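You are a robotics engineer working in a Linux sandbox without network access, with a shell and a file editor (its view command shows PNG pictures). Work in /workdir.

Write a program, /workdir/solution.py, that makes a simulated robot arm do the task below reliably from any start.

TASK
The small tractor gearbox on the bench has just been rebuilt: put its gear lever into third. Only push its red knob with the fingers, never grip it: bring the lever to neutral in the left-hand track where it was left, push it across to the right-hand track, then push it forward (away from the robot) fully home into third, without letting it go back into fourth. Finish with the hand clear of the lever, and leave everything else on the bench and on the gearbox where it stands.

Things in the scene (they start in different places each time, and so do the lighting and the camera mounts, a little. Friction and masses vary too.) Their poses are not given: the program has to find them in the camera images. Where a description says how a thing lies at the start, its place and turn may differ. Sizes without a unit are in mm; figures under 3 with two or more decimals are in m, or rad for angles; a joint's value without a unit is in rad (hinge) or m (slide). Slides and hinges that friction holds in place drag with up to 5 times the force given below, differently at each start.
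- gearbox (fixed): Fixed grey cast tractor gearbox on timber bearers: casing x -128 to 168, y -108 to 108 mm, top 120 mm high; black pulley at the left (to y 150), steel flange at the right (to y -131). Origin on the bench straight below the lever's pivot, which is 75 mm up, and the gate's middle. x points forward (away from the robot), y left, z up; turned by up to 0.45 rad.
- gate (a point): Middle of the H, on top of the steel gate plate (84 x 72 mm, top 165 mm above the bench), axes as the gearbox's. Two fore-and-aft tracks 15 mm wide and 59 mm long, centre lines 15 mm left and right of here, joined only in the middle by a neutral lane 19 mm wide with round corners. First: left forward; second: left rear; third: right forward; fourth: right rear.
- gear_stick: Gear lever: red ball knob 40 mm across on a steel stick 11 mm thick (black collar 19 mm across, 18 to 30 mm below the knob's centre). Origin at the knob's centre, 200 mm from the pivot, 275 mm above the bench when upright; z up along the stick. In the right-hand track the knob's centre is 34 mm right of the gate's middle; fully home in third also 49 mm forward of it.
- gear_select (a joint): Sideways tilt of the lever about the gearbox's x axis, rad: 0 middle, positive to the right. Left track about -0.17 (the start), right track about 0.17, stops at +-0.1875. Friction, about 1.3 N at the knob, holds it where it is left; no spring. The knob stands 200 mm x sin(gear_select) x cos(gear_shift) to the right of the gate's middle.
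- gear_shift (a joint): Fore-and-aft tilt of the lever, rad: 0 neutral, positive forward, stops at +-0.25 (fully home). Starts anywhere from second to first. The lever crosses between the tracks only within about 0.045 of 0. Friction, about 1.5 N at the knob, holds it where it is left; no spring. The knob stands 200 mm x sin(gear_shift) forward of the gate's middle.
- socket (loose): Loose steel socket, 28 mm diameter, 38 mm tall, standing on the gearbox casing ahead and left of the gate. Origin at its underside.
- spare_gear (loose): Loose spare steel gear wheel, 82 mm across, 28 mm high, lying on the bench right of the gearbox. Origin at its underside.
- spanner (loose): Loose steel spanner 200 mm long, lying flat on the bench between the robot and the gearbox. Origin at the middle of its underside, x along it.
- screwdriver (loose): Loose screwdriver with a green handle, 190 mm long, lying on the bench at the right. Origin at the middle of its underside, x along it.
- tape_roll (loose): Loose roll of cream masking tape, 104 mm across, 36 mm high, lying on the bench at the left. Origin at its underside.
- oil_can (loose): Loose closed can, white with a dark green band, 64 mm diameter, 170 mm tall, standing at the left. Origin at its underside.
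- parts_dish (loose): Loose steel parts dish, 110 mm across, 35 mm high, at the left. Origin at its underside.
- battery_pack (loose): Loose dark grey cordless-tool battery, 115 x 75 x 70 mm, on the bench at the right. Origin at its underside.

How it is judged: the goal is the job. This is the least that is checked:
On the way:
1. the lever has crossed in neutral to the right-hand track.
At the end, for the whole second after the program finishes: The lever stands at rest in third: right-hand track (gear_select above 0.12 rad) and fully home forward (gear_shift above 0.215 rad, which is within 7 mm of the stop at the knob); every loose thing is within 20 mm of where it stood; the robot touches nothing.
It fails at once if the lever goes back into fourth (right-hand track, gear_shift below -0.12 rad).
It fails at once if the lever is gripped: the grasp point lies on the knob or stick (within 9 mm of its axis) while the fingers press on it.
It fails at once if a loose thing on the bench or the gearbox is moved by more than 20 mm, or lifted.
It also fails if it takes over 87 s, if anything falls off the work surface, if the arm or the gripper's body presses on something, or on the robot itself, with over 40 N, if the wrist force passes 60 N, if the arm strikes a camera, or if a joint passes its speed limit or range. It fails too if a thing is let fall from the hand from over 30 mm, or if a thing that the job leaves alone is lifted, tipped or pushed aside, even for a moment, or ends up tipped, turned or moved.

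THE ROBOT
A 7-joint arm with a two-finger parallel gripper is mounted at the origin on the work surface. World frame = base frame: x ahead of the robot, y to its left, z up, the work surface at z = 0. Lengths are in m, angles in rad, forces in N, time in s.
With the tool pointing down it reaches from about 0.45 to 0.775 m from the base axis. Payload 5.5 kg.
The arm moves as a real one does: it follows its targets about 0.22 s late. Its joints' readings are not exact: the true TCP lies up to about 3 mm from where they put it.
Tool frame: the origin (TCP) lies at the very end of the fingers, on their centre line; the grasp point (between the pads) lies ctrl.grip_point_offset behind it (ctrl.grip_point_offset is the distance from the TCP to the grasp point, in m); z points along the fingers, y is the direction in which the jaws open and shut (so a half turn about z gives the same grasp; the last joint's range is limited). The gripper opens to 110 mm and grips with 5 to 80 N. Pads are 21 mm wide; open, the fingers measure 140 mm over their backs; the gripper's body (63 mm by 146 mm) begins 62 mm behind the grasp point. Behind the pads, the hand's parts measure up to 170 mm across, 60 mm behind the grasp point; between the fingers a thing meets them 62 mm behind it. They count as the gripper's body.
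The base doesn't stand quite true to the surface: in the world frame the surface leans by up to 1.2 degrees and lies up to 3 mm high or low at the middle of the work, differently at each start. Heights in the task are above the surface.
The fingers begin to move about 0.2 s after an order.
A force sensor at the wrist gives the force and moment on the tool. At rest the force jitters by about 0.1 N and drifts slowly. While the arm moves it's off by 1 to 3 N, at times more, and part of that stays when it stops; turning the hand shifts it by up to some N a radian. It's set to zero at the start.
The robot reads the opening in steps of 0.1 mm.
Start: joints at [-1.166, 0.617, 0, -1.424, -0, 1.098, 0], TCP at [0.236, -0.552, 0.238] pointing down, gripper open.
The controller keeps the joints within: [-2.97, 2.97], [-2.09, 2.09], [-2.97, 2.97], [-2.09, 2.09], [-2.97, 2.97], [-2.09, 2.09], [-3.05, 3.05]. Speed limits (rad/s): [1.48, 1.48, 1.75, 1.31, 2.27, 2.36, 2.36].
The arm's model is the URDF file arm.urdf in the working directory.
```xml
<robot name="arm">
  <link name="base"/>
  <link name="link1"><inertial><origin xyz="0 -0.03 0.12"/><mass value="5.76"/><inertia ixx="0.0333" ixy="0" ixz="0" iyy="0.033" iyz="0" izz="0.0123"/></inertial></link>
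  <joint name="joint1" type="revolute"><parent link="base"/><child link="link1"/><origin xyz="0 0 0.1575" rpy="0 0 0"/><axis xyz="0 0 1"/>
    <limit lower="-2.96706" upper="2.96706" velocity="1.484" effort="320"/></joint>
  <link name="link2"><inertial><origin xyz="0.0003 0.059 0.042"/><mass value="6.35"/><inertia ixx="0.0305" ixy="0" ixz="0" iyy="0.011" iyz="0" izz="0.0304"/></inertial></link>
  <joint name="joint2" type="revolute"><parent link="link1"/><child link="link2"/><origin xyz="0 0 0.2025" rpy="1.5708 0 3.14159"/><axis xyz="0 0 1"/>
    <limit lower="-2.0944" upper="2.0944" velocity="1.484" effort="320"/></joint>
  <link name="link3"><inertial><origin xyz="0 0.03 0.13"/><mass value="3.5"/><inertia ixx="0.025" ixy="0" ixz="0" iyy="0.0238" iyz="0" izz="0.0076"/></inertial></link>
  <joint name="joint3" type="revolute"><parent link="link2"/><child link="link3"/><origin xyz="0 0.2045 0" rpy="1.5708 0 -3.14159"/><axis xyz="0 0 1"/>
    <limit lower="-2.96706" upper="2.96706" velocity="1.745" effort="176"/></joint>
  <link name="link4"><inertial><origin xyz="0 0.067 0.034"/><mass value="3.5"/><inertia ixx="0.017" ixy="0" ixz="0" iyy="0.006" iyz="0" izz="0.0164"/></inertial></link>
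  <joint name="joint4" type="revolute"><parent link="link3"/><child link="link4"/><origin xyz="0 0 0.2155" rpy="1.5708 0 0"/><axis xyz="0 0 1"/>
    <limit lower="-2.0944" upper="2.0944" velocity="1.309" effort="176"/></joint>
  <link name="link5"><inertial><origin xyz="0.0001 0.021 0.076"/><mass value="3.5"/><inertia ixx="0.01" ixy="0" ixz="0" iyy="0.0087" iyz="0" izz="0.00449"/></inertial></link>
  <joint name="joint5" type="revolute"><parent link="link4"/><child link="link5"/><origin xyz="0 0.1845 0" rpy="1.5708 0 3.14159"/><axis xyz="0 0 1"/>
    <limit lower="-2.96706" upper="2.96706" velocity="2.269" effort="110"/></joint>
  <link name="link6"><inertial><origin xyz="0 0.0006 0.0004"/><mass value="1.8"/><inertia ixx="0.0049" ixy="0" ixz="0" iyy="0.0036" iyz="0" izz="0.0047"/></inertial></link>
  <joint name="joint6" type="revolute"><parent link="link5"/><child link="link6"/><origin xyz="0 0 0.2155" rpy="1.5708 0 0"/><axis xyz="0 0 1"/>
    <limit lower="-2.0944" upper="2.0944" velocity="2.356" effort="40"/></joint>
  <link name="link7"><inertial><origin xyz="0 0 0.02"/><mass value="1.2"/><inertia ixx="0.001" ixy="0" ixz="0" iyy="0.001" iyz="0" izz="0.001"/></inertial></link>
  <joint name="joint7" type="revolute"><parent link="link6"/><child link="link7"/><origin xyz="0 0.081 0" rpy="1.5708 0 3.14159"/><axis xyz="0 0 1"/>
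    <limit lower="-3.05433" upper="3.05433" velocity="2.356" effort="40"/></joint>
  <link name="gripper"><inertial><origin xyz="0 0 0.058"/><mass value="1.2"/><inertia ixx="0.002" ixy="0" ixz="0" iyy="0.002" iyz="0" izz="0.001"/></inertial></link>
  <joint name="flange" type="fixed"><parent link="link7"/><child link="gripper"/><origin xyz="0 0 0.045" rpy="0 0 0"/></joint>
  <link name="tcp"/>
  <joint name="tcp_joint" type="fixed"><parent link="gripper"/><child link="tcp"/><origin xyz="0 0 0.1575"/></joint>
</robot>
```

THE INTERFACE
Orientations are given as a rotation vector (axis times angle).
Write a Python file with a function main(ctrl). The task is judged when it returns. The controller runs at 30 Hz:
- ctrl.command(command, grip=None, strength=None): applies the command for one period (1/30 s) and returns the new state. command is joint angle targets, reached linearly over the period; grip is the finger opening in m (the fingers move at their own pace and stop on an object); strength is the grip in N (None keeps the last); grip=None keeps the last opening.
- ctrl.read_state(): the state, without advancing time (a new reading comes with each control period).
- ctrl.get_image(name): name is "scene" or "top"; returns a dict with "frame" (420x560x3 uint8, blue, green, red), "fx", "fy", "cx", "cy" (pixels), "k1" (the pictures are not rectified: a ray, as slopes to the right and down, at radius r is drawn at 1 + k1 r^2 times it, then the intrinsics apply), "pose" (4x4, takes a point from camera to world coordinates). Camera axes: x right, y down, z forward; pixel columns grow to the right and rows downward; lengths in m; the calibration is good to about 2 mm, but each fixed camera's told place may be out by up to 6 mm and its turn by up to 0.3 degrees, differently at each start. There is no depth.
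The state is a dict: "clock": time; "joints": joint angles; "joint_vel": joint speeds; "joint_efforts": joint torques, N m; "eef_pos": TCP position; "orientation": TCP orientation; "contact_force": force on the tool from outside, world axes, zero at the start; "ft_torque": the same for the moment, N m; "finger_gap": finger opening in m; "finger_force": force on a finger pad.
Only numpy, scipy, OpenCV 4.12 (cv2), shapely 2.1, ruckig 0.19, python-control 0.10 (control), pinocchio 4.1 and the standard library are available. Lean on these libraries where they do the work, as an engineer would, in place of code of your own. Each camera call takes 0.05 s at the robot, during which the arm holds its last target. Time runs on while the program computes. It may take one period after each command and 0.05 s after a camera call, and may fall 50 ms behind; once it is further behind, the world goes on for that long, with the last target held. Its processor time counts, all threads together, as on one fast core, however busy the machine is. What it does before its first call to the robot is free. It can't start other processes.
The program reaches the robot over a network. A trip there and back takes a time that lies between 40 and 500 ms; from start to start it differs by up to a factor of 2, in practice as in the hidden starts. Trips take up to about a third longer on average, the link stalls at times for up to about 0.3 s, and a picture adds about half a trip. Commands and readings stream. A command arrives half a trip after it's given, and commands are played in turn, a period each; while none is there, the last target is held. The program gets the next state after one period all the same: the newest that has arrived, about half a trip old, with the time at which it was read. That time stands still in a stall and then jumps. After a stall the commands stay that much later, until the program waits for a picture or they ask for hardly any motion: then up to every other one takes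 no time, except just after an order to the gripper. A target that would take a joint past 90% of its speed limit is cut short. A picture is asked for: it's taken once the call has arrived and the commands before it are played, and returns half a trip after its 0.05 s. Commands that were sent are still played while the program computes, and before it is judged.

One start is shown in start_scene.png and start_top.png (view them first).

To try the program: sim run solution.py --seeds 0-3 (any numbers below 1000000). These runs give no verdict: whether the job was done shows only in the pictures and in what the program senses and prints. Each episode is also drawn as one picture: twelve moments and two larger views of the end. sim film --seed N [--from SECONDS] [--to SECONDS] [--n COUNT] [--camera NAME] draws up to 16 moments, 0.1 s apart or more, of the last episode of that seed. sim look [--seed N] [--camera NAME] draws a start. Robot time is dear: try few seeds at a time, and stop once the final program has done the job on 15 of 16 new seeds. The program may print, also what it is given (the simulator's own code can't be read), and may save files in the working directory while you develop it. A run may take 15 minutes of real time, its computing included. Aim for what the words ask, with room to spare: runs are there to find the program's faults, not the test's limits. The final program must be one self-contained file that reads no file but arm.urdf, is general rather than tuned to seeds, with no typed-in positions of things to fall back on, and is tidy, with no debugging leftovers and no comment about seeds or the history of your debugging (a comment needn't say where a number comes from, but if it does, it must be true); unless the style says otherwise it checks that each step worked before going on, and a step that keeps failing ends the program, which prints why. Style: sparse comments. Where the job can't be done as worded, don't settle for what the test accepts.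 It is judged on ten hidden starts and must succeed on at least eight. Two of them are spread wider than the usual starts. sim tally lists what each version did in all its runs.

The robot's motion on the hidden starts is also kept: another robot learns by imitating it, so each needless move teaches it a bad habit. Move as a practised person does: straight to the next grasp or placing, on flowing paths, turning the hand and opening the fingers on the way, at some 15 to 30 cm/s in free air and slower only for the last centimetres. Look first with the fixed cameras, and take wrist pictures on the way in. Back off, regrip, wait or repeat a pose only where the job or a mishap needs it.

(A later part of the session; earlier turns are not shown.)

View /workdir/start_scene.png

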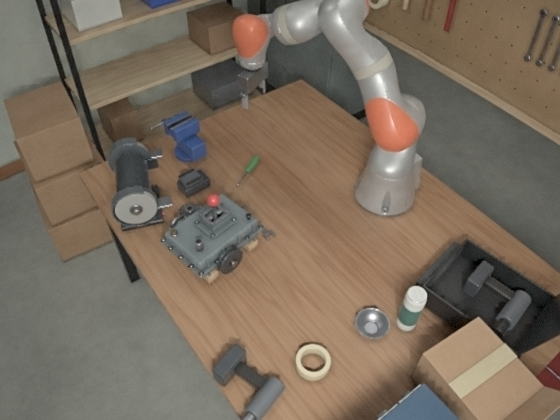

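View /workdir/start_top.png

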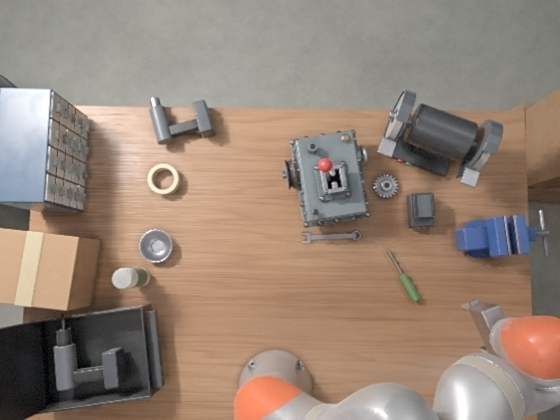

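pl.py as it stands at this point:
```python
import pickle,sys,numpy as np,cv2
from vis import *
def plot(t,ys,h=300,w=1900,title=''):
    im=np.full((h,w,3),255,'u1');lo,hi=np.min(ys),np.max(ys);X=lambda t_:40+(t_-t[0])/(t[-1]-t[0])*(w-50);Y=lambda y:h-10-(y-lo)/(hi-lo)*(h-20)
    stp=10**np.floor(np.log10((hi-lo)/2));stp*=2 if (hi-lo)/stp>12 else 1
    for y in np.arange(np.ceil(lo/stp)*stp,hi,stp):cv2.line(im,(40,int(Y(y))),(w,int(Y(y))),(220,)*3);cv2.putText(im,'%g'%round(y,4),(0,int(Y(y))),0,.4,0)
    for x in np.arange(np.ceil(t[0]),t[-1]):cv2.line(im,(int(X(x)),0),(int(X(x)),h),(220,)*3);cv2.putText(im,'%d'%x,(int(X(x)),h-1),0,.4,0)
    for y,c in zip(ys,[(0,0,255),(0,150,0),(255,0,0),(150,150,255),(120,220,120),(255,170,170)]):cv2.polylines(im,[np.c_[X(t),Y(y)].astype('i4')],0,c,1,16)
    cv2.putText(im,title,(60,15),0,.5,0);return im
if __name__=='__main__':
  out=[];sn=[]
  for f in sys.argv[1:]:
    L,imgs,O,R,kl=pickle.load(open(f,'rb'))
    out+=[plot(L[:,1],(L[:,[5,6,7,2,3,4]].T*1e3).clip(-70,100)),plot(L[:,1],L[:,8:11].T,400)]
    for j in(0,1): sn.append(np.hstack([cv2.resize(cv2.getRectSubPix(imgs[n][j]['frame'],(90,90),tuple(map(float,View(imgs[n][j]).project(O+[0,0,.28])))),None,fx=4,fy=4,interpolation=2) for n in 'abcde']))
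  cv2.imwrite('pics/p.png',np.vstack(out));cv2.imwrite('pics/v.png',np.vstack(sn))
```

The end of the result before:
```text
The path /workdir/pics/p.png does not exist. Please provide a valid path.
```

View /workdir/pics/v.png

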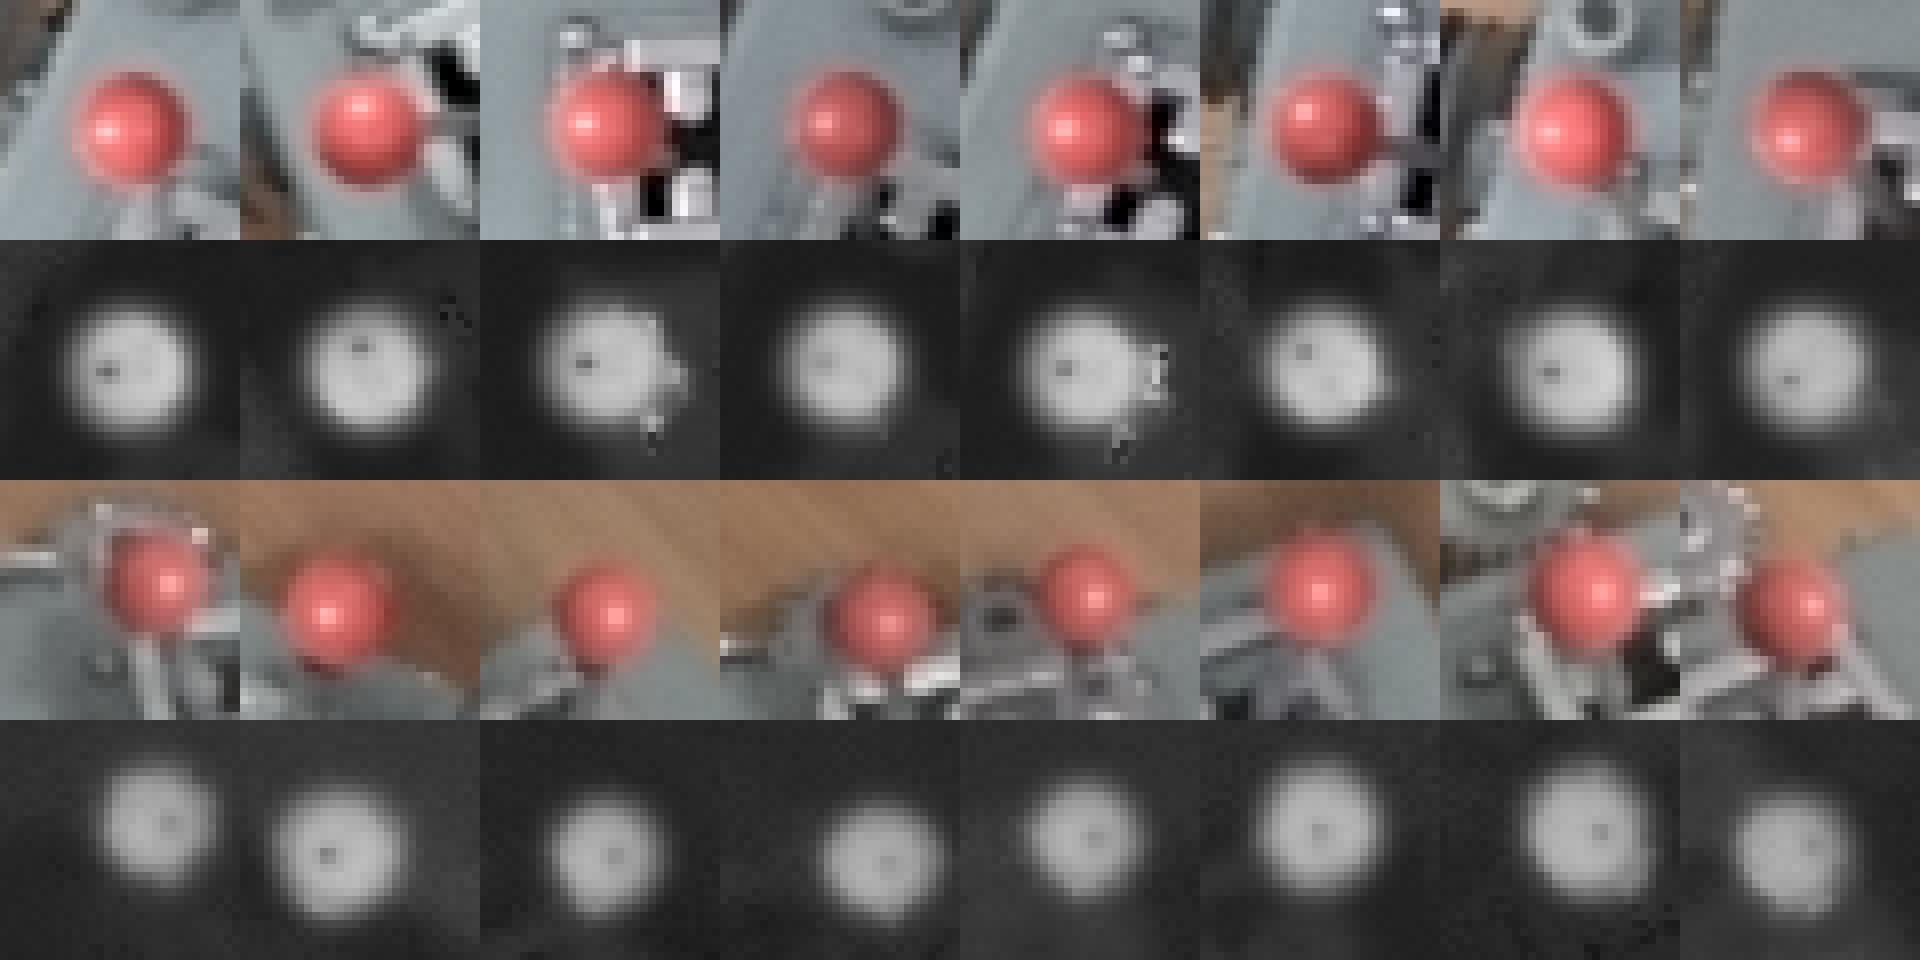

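```bash
cd /workdir; python3 pl.py data/e00.pkl; python3 -c "
import pickle,numpy as np
np.set_printoptions(suppress=True,linewidth=200,precision=2)
L=pickle.load(open('data/e00.pkl','rb'))[0];L[:,2:8]*=1e3;L[:,14]*=1e3
print(L[L[:,0]==1][:45]);print(L[L[:,0]==3][:35]);print(L[(L[:,0]==6)|(L[:,0]==7)][-60::2])"
```

View /workdir/pics/p.png

View /workdir/pics/v.png

View /workdir/pics/film_9_0.png

```text
[[  1.     6.47  86.54  31.74 259.    86.74  31.79 307.8   -0.17   0.66   0.86  -0.02  -0.    -0.01   0.44   0.  ]
 [  1.     6.5   86.41  31.74 259.    86.75  31.81 303.64  -0.57   0.41   1.11  -0.01   0.    -0.01   0.44   0.  ]
 [  1.     6.53  86.06  31.74 259.    86.77  31.82 299.31  -0.4   -0.06   0.52  -0.01  -0.01   0.     0.44   0.  ]
 [  1.     6.58  85.38  31.74 259.    86.77  31.83 292.69  -0.25   0.03   0.11  -0.01   0.    -0.     0.44   0.  ]
 [  1.     6.62  84.38  31.74 259.    86.76  31.83 288.33   0.92  -0.07   1.23  -0.01   0.    -0.     0.44   0.  ]
 [  1.     6.65  83.17  31.74 259.    86.75  31.83 284.13   0.59   0.35   0.48  -0.01  -0.01  -0.     0.44   0.  ]
 [  1.     6.68  81.85  31.74 259.    86.73  31.82 280.16   0.06   0.45  -0.48  -0.    -0.    -0.01   0.44   0.  ]
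 [  1.     6.69  80.51  31.74 259.    86.72  31.82 279.21  -0.13   0.2   -1.19   0.01  -0.01   0.     0.44   0.  ]
 [  1.     6.7   79.18  31.74 259.    86.71  31.81 278.28  -0.56  -0.32  -0.86  -0.    -0.    -0.01   0.44   0.  ]
 [  1.     6.73  77.85  31.74 259.    86.68  31.8  274.8   -1.    -1.11  -0.8   -0.01  -0.    -0.     0.44   0.  ]
 [  1.     6.79  76.51  31.74 259.    86.63  31.78 269.67  -0.21  -0.89  -0.55  -0.01  -0.    -0.     0.44   0.  ]
 [  1.     6.83  75.18  31.74 259.    86.61  31.77 267.33  -0.1   -0.56  -0.84  -0.01  -0.    -0.01   0.44   0.  ]
 [  1.     6.89  73.85  31.74 259.    86.6   31.76 263.91   0.09   0.1   -0.94  -0.01  -0.01  -0.     0.44   0.  ]
 [  1.     6.92  72.51  31.74 259.    86.57  31.75 262.69  -0.32  -0.46  -0.4   -0.02  -0.    -0.01   0.44   0.  ]
 [  1.     6.96  71.18  31.74 259.    86.54  31.74 261.76  -0.63  -0.79  -0.07  -0.03  -0.     0.     0.44   0.  ]
 [  1.     6.99  69.85  31.74 259.    86.49  31.73 261.06  -0.16  -0.47   0.05  -0.02  -0.01  -0.     0.44   0.  ]
 [  1.     7.03  68.51  31.74 259.    86.37  31.73 260.53  -0.14   0.06   0.05  -0.01  -0.01  -0.01   0.44   0.  ]
 [  1.     7.05  67.18  31.74 259.    86.21  31.73 260.22  -0.31   0.05  -0.    -0.01  -0.03  -0.     0.44   0.  ]
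 [  1.     7.08  65.85  31.74 259.    85.86  31.72 259.89   0.1   -0.21   0.08  -0.02  -0.03  -0.     0.44   0.  ]
 [  1.     7.12  64.51  31.74 259.    85.34  31.72 259.64   0.14  -0.26   0.14  -0.02  -0.02   0.     0.44   0.  ]
 [  1.     7.13  63.18  31.74 259.    85.01  31.7  259.51  -0.2   -0.08   0.07  -0.01  -0.01  -0.01   0.44   0.  ]
 [  1.     7.17  61.85  31.74 259.    84.36  31.72 259.38   0.04   0.06   0.09  -0.01  -0.01  -0.01   0.44   0.  ]
 [  1.     7.22  60.51  31.74 259.    83.17  31.73 259.25   0.14   0.31   0.32   0.    -0.01  -0.01   0.44   0.  ]
 [  1.     7.25  59.18  31.74 259.    82.24  31.73 259.18   0.02  -0.14   0.3   -0.    -0.01   0.     0.44   0.  ]
 [  1.     7.29  57.85  31.74 259.    80.97  31.74 259.13   0.28   0.14   0.5    0.    -0.01  -0.     0.44   0.  ]
 [  1.     7.33  56.51  31.74 259.    79.95  31.75 259.1    0.02   0.74  -0.06  -0.01  -0.01   0.     0.44   0.  ]
 [  1.     7.34  55.18  31.74 259.    79.42  31.75 259.09   0.28   0.24   0.17  -0.01  -0.01  -0.     0.44   0.  ]
 [  1.     7.38  53.85  31.74 259.    78.33  31.75 259.07  -0.42   0.22   0.45  -0.01  -0.    -0.01   0.44   0.  ]
 [  1.     7.41  52.51  31.74 259.    77.2   31.75 259.05  -0.46  -0.04   0.28  -0.01   0.    -0.01   0.44   0.  ]
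 [  1.     7.44  51.18  31.74 259.    76.02  31.76 259.04   0.04   0.09  -0.3   -0.01  -0.02   0.     0.44   0.  ]
 [  1.     7.48  49.85  31.74 259.    74.5   31.76 259.03  -0.03   0.05  -0.22  -0.01  -0.01  -0.     0.44   0.  ]
 [  1.     7.52  48.51  31.74 259.    73.25  31.76 259.02  -0.41  -0.14   0.09  -0.01   0.    -0.     0.44   0.  ]
 [  1.     7.54  47.18  31.74 259.    72.3   31.76 259.02  -0.45  -0.34   0.2   -0.01  -0.01   0.01   0.44   0.  ]
 [  1.     7.58  45.85  31.74 259.    71.02  31.76 259.02   0.06   0.18   0.2   -0.01  -0.     0.     0.44   0.  ]
 [  1.     7.61  44.51  31.74 259.    69.75  31.77 259.03   2.09   0.69   1.04   0.02  -0.38  -0.     0.44   0.95]
 [  1.     7.62  43.18  31.74 259.    69.44  31.77 259.04   2.06   0.82   1.7    0.04  -0.32   0.     0.44   0.86]
 [  1.     7.65  41.85  31.74 259.    68.25  31.79 259.12   4.25   1.08   2.99   0.08  -0.7    0.01   0.44   1.86]
 [  1.     7.72  40.51  31.74 259.    65.64  31.85 259.39   7.12   1.02   6.32   0.16  -1.27  -0.01   0.44   3.5 ]
 [  1.     7.75  39.18  31.74 259.    64.72  31.85 259.45   7.13   1.23   6.02   0.15  -1.26  -0.01   0.44   3.47]
 [  1.     7.78  37.85  31.74 259.    63.42  31.85 259.49   7.42   1.22   6.08   0.16  -1.24  -0.01   0.44   3.44]
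 [  1.     7.82  36.51  31.74 259.    62.1   31.86 259.5    7.3    1.47   6.07   0.15  -1.24  -0.01   0.44   3.4 ]
 [  1.     7.83  35.18  31.74 259.    61.43  31.85 259.5    6.95   1.11   5.72   0.15  -1.23  -0.     0.44   3.39]
 [  1.     7.87  33.86  31.74 259.    60.1   31.85 259.5    7.02   1.37   6.62   0.15  -1.2   -0.     0.44   3.35]
 [  1.     7.9   32.65  31.74 259.    58.76  31.85 259.49   6.43   0.94   6.13   0.14  -1.19  -0.01   0.44   3.32]
 [  1.     7.93  31.66  31.74 259.    57.42  31.85 259.48   6.35   0.94   5.69   0.14  -1.18  -0.01   0.44   3.29]]
[[  3.    13.41  -0.    86.72 259.     0.    86.74 259.     0.01   0.14   0.2   -0.    -0.    -0.     0.44   0.  ]
 [  3.    13.44  -0.    86.59 259.     0.    86.74 259.    -0.07   0.2    0.26  -0.01  -0.    -0.     0.44   0.  ]
 [  3.    13.51  -0.    86.24 259.     0.    86.74 259.    -0.09   0.26   0.2    0.    -0.02  -0.     0.44   0.  ]
 [  3.    13.53  -0.    85.56 259.     0.    86.74 259.     0.06   0.07   0.29   0.    -0.01  -0.     0.44   0.  ]
 [  3.    13.57  -0.    84.56 259.     0.    86.74 259.     0.03   0.2    0.23  -0.02   0.    -0.     0.44   0.  ]
 [  3.    13.61  -0.    83.34 259.     0.    86.74 259.    -0.09   0.32   0.13   0.    -0.    -0.     0.44   0.  ]
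 [  3.    13.64  -0.    82.02 259.     0.    86.74 259.    -0.1    0.35   0.11  -0.01  -0.    -0.01   0.44   0.  ]
 [  3.    13.67  -0.    80.69 259.     0.    86.74 259.    -0.01   0.24   0.23  -0.    -0.    -0.     0.44   0.  ]
 [  3.    13.69  -0.    79.36 259.     0.    86.74 259.    -0.03   0.19   0.28  -0.01  -0.    -0.     0.44   0.  ]
 [  3.    13.72  -0.    78.02 259.     0.    86.74 259.    -0.14   0.19   0.16  -0.    -0.01  -0.     0.44   0.  ]
 [  3.    13.78  -0.    76.69 259.     0.    86.74 259.    -0.1    0.3    0.17  -0.01   0.    -0.01   0.44   0.  ]
 [  3.    13.81  -0.    75.36 259.     0.    86.74 259.    -0.09   0.17   0.27  -0.01  -0.01  -0.     0.44   0.  ]
 [  3.    13.83  -0.    74.02 259.     0.    86.74 259.    -0.04   0.18   0.2   -0.02  -0.01  -0.01   0.44   0.  ]
 [  3.    13.87  -0.    72.69 259.     0.    86.74 259.    -0.03   0.22   0.18  -0.01  -0.01  -0.     0.44   0.  ]
 [  3.    13.91  -0.    71.36 259.     0.    86.73 259.    -0.11   0.24   0.26  -0.    -0.01   0.     0.44   0.  ]
 [  3.    13.94  -0.    70.02 259.     0.01  86.71 259.    -0.11   0.24   0.12  -0.01  -0.    -0.     0.44   0.  ]
 [  3.    13.97  -0.    68.69 259.     0.02  86.66 259.     0.08   0.27   0.06  -0.01  -0.01   0.     0.44   0.  ]
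 [  3.    14.    -0.    67.36 259.     0.03  86.55 259.    -0.07   0.43   0.02   0.01  -0.    -0.01   0.44   0.  ]
 [  3.    14.03  -0.    66.02 259.     0.    86.38 259.     0.07   0.48   0.     0.02  -0.01   0.01   0.44   0.  ]
 [  3.    14.07  -0.    64.69 259.    -0.01  86.05 258.99  -0.07   0.5   -0.06   0.02  -0.01  -0.     0.44   0.  ]
 [  3.    14.11  -0.    63.36 259.    -0.02  85.4  258.99   0.09   0.44  -0.22   0.01  -0.02   0.     0.44   0.  ]
 [  3.    14.14  -0.    62.02 259.    -0.02  84.69 258.99  -0.32   0.1    0.14   0.01  -0.01   0.     0.44   0.  ]
 [  3.    14.17  -0.    60.69 259.    -0.02  84.06 258.99  -0.27  -0.18   0.35  -0.     0.     0.01   0.44   0.  ]
 [  3.    14.2   -0.    59.36 259.    -0.01  83.13 258.99  -0.77  -0.13   0.43  -0.     0.01  -0.01   0.44   0.  ]
 [  3.    14.23  -0.    58.02 259.    -0.01  82.09 258.99  -0.69  -0.04   0.29  -0.01  -0.01   0.     0.44   0.  ]
 [  3.    14.27  -0.    56.69 259.    -0.    80.99 258.99  -0.59   0.07   0.18  -0.01  -0.     0.01   0.44   0.  ]
 [  3.    14.3   -0.    55.36 259.     0.    79.82 258.99  -0.6   -0.17  -0.06  -0.    -0.    -0.     0.44   0.  ]
 [  3.    14.33  -0.    54.02 259.    -0.02  78.6  258.97  -0.23  -0.23  -0.12  -0.01  -0.     0.01   0.44   0.  ]
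 [  3.    14.37  -0.    52.69 259.    -0.01  77.36 258.97   0.05   0.38  -0.73  -0.    -0.02   0.     0.44   0.  ]
 [  3.    14.4   -0.    51.36 259.     0.01  76.11 258.99   0.26   0.41   0.01  -0.01  -0.01  -0.     0.44   0.  ]
 [  3.    14.43  -0.    50.02 259.     0.02  74.83 259.    -0.22   0.06  -0.26  -0.01  -0.01  -0.     0.44   0.  ]
 [  3.    14.46  -0.    48.69 259.     0.02  73.87 259.    -0.05  -0.33  -0.39  -0.01  -0.01  -0.     0.44   0.  ]
 [  3.    14.49  -0.    47.36 259.     0.02  72.56 259.    -0.83  -0.21  -0.23  -0.01  -0.    -0.     0.44   0.  ]
 [  3.    14.54  -0.    46.02 259.     0.02  70.6  259.01  -0.04  -0.03  -0.38  -0.01  -0.01   0.     0.44   0.  ]
 [  3.    14.57  -0.    44.69 259.     0.03  69.28 259.01  -0.2    0.2   -0.35  -0.01  -0.    -0.     0.44   0.  ]]
[[  6.    22.48   5.52 -33.   259.   -14.81 -32.96 259.1   -5.01  -1.4    5.    -0.1    0.89   0.04   0.44   2.57]
 [  6.    22.54   5.8  -33.   259.   -12.47 -32.96 259.1   -5.41  -0.84   5.07  -0.1    0.89   0.03   0.44   2.53]
 [  6.    22.67   6.13 -33.   259.    -7.83 -33.25 259.05 -16.63 -10.51  10.26  -1.87   2.99   0.03   0.44   8.36]
 [  7.    22.73   6.13 -33.   259.    -6.04 -33.82 258.95 -24.51 -19.73  14.32  -3.53   4.44   0.01   0.44  12.41]
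 [  7.    22.79   6.13 -33.   259.    -3.81 -34.49 258.82 -24.46 -22.38   8.33  -4.09   4.55  -0.02   0.44  12.57]
 [  7.    22.83   6.13 -33.   259.    -2.18 -34.52 258.64 -21.48 -19.94   3.59  -3.72   3.98  -0.05   0.44  10.87]
 [  7.    22.88   6.13 -33.   259.    -0.26 -34.32 258.51 -16.58 -14.24  -0.53  -2.74   3.01  -0.05   0.44   8.12]
 [  7.    22.98   6.13 -33.   259.     2.44 -34.   258.47 -12.64 -11.4   -2.45  -2.05   2.31  -0.04   0.44   5.84]
 [  7.    23.04   6.13 -33.   259.     3.43 -33.76 258.53 -10.98  -8.97  -3.01  -1.72   2.04  -0.05   0.44   5.01]
 [  7.    23.07   6.13 -33.   259.     3.78 -33.74 258.53 -11.15  -9.31  -3.1   -1.8    2.03  -0.07   0.44   4.93]
 [  7.    23.18   6.13 -33.   259.     4.66 -33.68 258.54 -10.01  -7.94  -2.96  -1.54   1.85  -0.05   0.44   4.42]
 [  7.    23.26   6.13 -33.   259.     5.01 -33.63 258.56  -9.36  -7.64  -3.23  -1.45   1.77  -0.04   0.44   4.27]
 [  7.    23.32   6.13 -33.   259.     5.17 -33.6  258.57  -9.78  -7.67  -3.63  -1.45   1.8   -0.04   0.44   4.28]]
```

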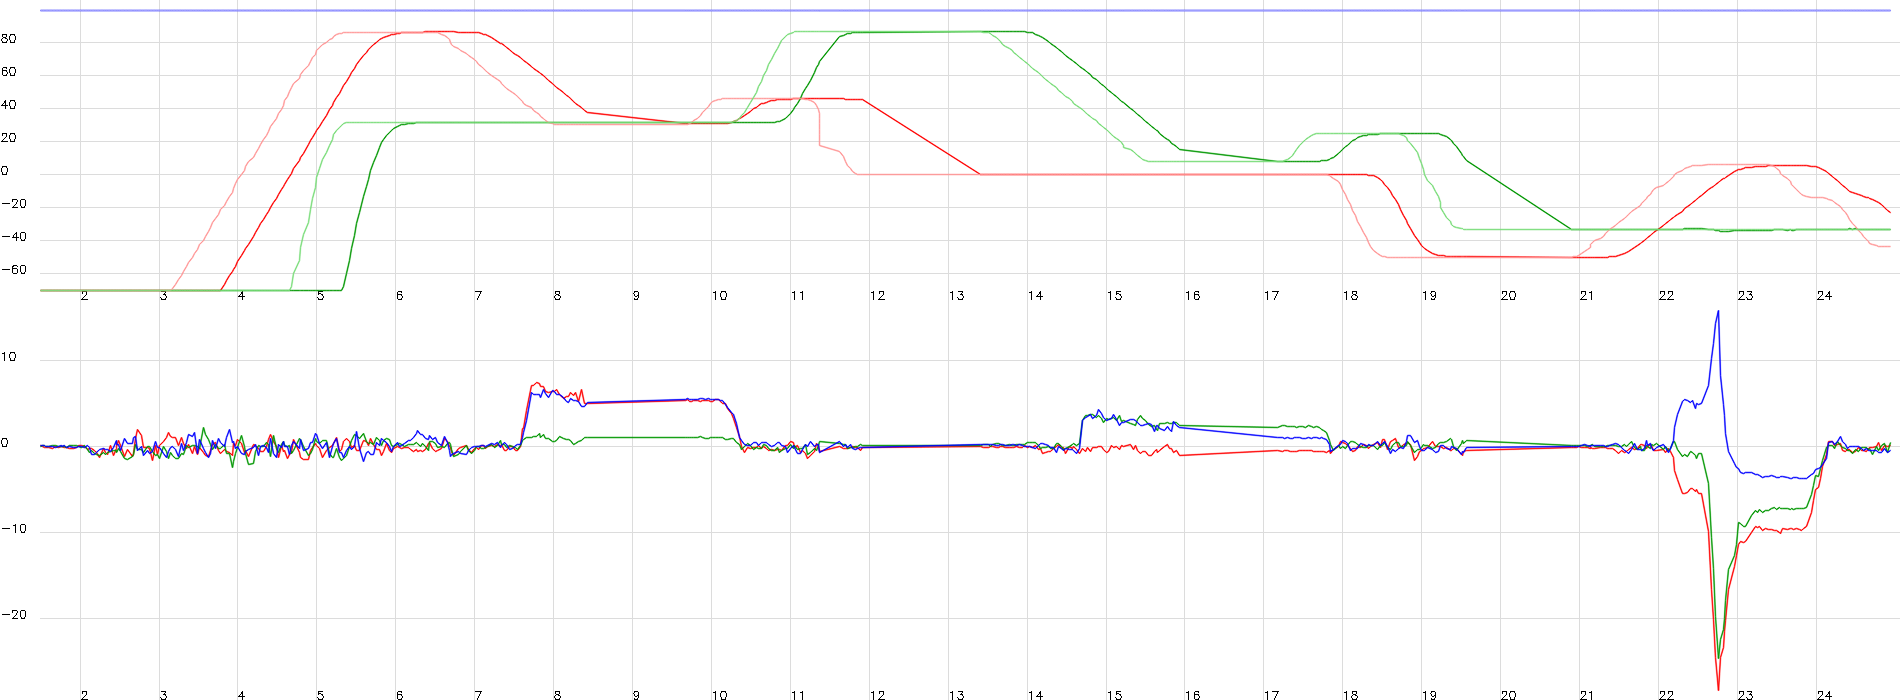

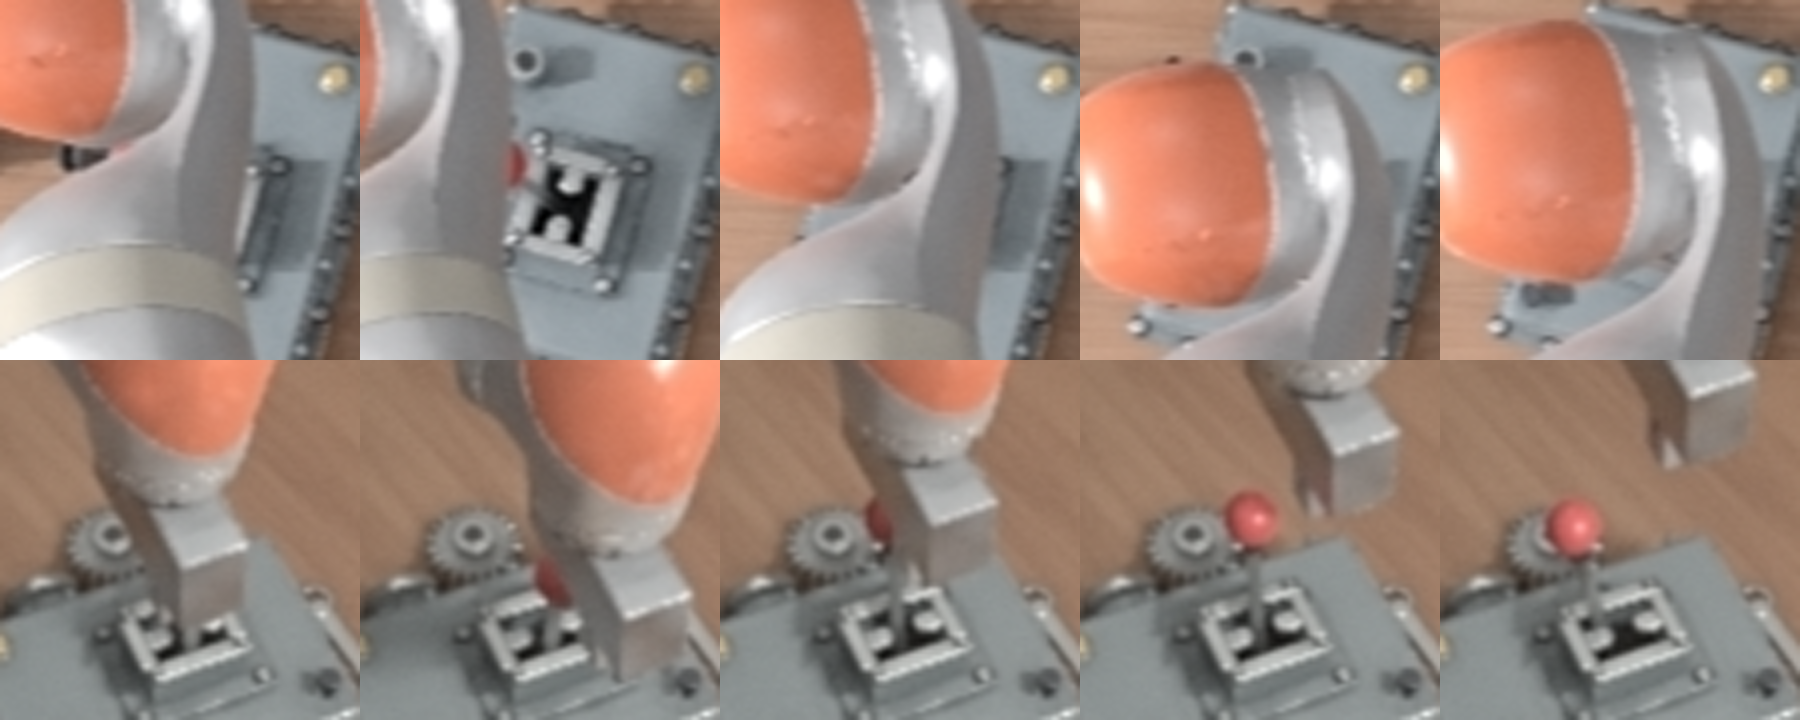

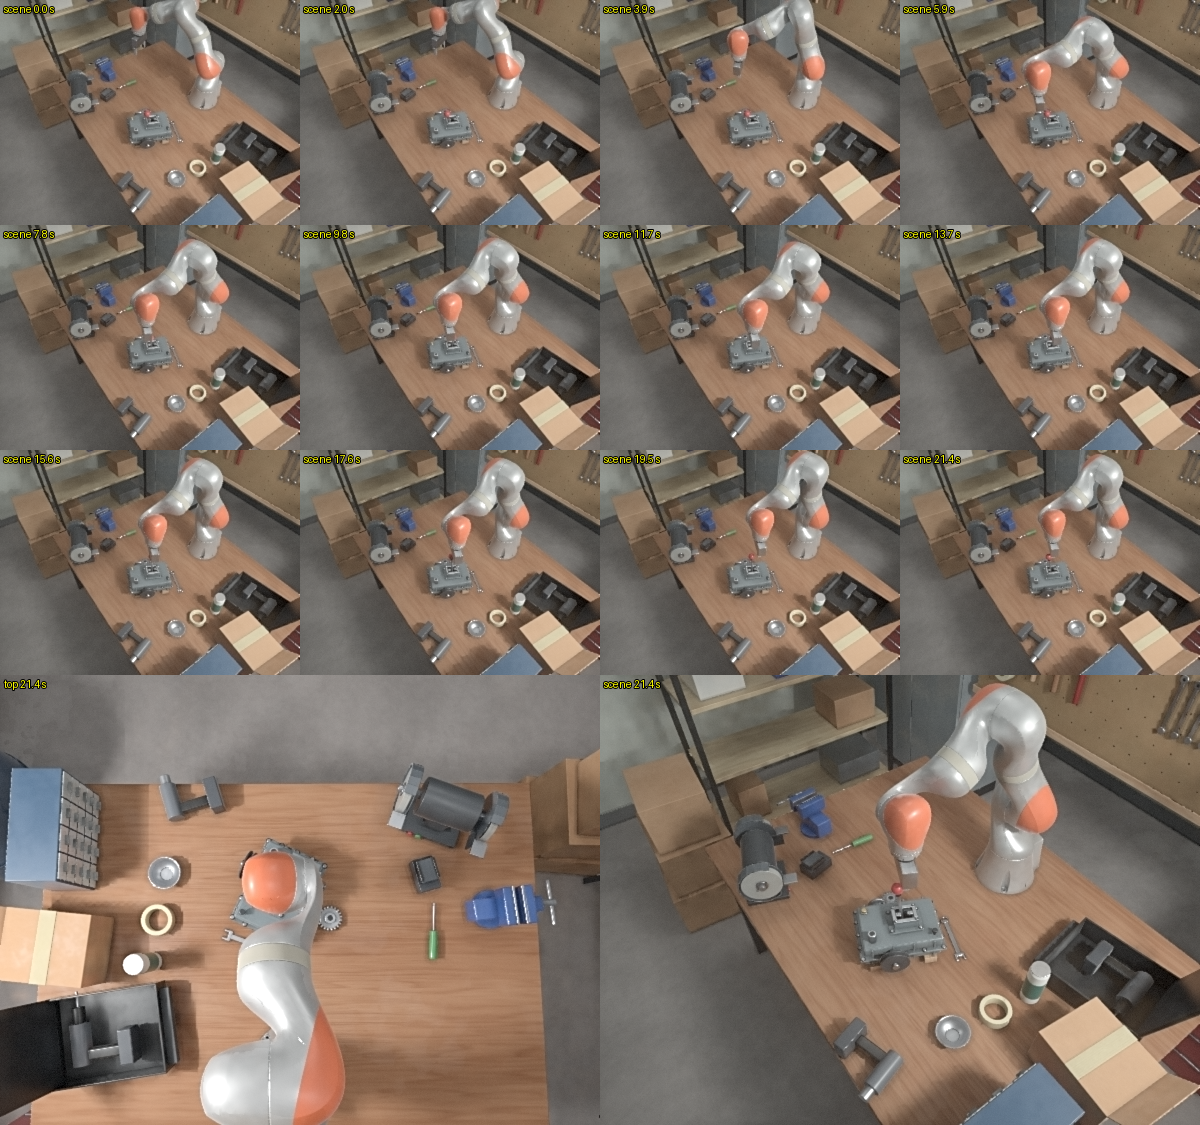

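```bash
cd /workdir; python3 -c "
import pickle,numpy as np
np.set_printoptions(suppress=True,linewidth=200,precision=3)
L=pickle.load(open('data/e00.pkl','rb'))[0];L[:,2:8]*=1e3;L[:,14]*=1e3
print(L[L[:,0]==3][35:45]);print(L[L[:,0]==0][:,11:14].std(0),abs(L[L[:,0]==0][:,11:14]).max(0), L[L[:,0]==0][:,15].max())"
for s in $(seq 100 129); do sim look --seed $s --camera top >/dev/null; done; ls pics | head -50; python3 -c "
import cv2;print(cv2.imread('pics/look_100.png').shape)"
```

```text
[[  3.     14.592  -0.     43.356 259.      0.027  68.615 259.006  -0.008   0.41   -0.5    -0.013  -0.005  -0.007   0.44    0.   ]
 [  3.     14.625  -0.     42.023 259.      0.028  67.291 259.007  -0.365   0.194  -0.781  -0.006  -0.001  -0.003   0.44    0.   ]
 [  3.     14.667  -0.     40.689 259.      0.031  65.648 259.012  -0.807   0.378  -0.187   0.074   0.028  -0.      0.44    0.35 ]
 [  3.     14.7    -0.     39.356 259.      0.047  64.398 259.052  -0.223   3.078   3.043   0.529  -0.034   0.015   0.44    1.57 ]
 [  3.     14.733  -0.     38.023 259.      0.07   63.2   259.137  -0.601   3.591   3.447   0.608  -0.007   0.013   0.44    1.786]
 [  3.     14.767  -0.     36.689 259.      0.075  61.936 259.185  -0.138   3.666   3.507   0.601  -0.014   0.018   0.44    1.761]
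 [  3.     14.8    -0.     35.356 259.      0.074  60.625 259.201  -0.574   3.686   3.773   0.577   0.008   0.023   0.44    1.736]
 [  3.     14.833  -0.     34.023 259.      0.072  59.295 259.204  -0.111   3.738   3.282   0.571   0.001   0.013   0.44    1.713]
 [  3.     14.875  -0.     32.689 259.      0.071  57.625 259.202  -0.041   3.438   3.62    0.553   0.002   0.018   0.44    1.684]
 [  3.     14.908  -0.     31.356 259.      0.07   56.288 259.2     0.027   3.603   4.307   0.561  -0.005   0.017   0.44    1.662]]
[0.025 0.011 0.005] [0.079 0.034 0.012] 0.0
c0.png
c1.png
film_10_7.png
film_9_0.png
h.png
look_1.png
look_10.png
look_11.png
look_12.png
look_13.png
look_14.png
look_15.png
look_16.png
look_17.png
look_18.png
look_19.png
look_2.png
look_20.png
look_21.png
look_22.png
look_23.png
look_24.png
look_25.png
look_26.png
look_27.png
look_28.png
look_29.png
look_3.png
look_30.png
look_31.png
look_4.png
look_5.png
look_6.png
look_7.png
look_8.png
look_9.png
p.png
v.png
[ WARN:0@0.009] global loadsave.cpp:275 findDecoder imread_('pics/look_100.png'): can't open/read file: check file path/integrity
Traceback (most recent call last):
  File "<string>", line 2, in <module>
    import cv2;print(cv2.imread('pics/look_100.png').shape)
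                     ^^^^^^^^^^^^^^^^^^^^^^^^^^^^^^^^^^^^^
AttributeError: 'NoneType' object has no attribute 'shape'
```

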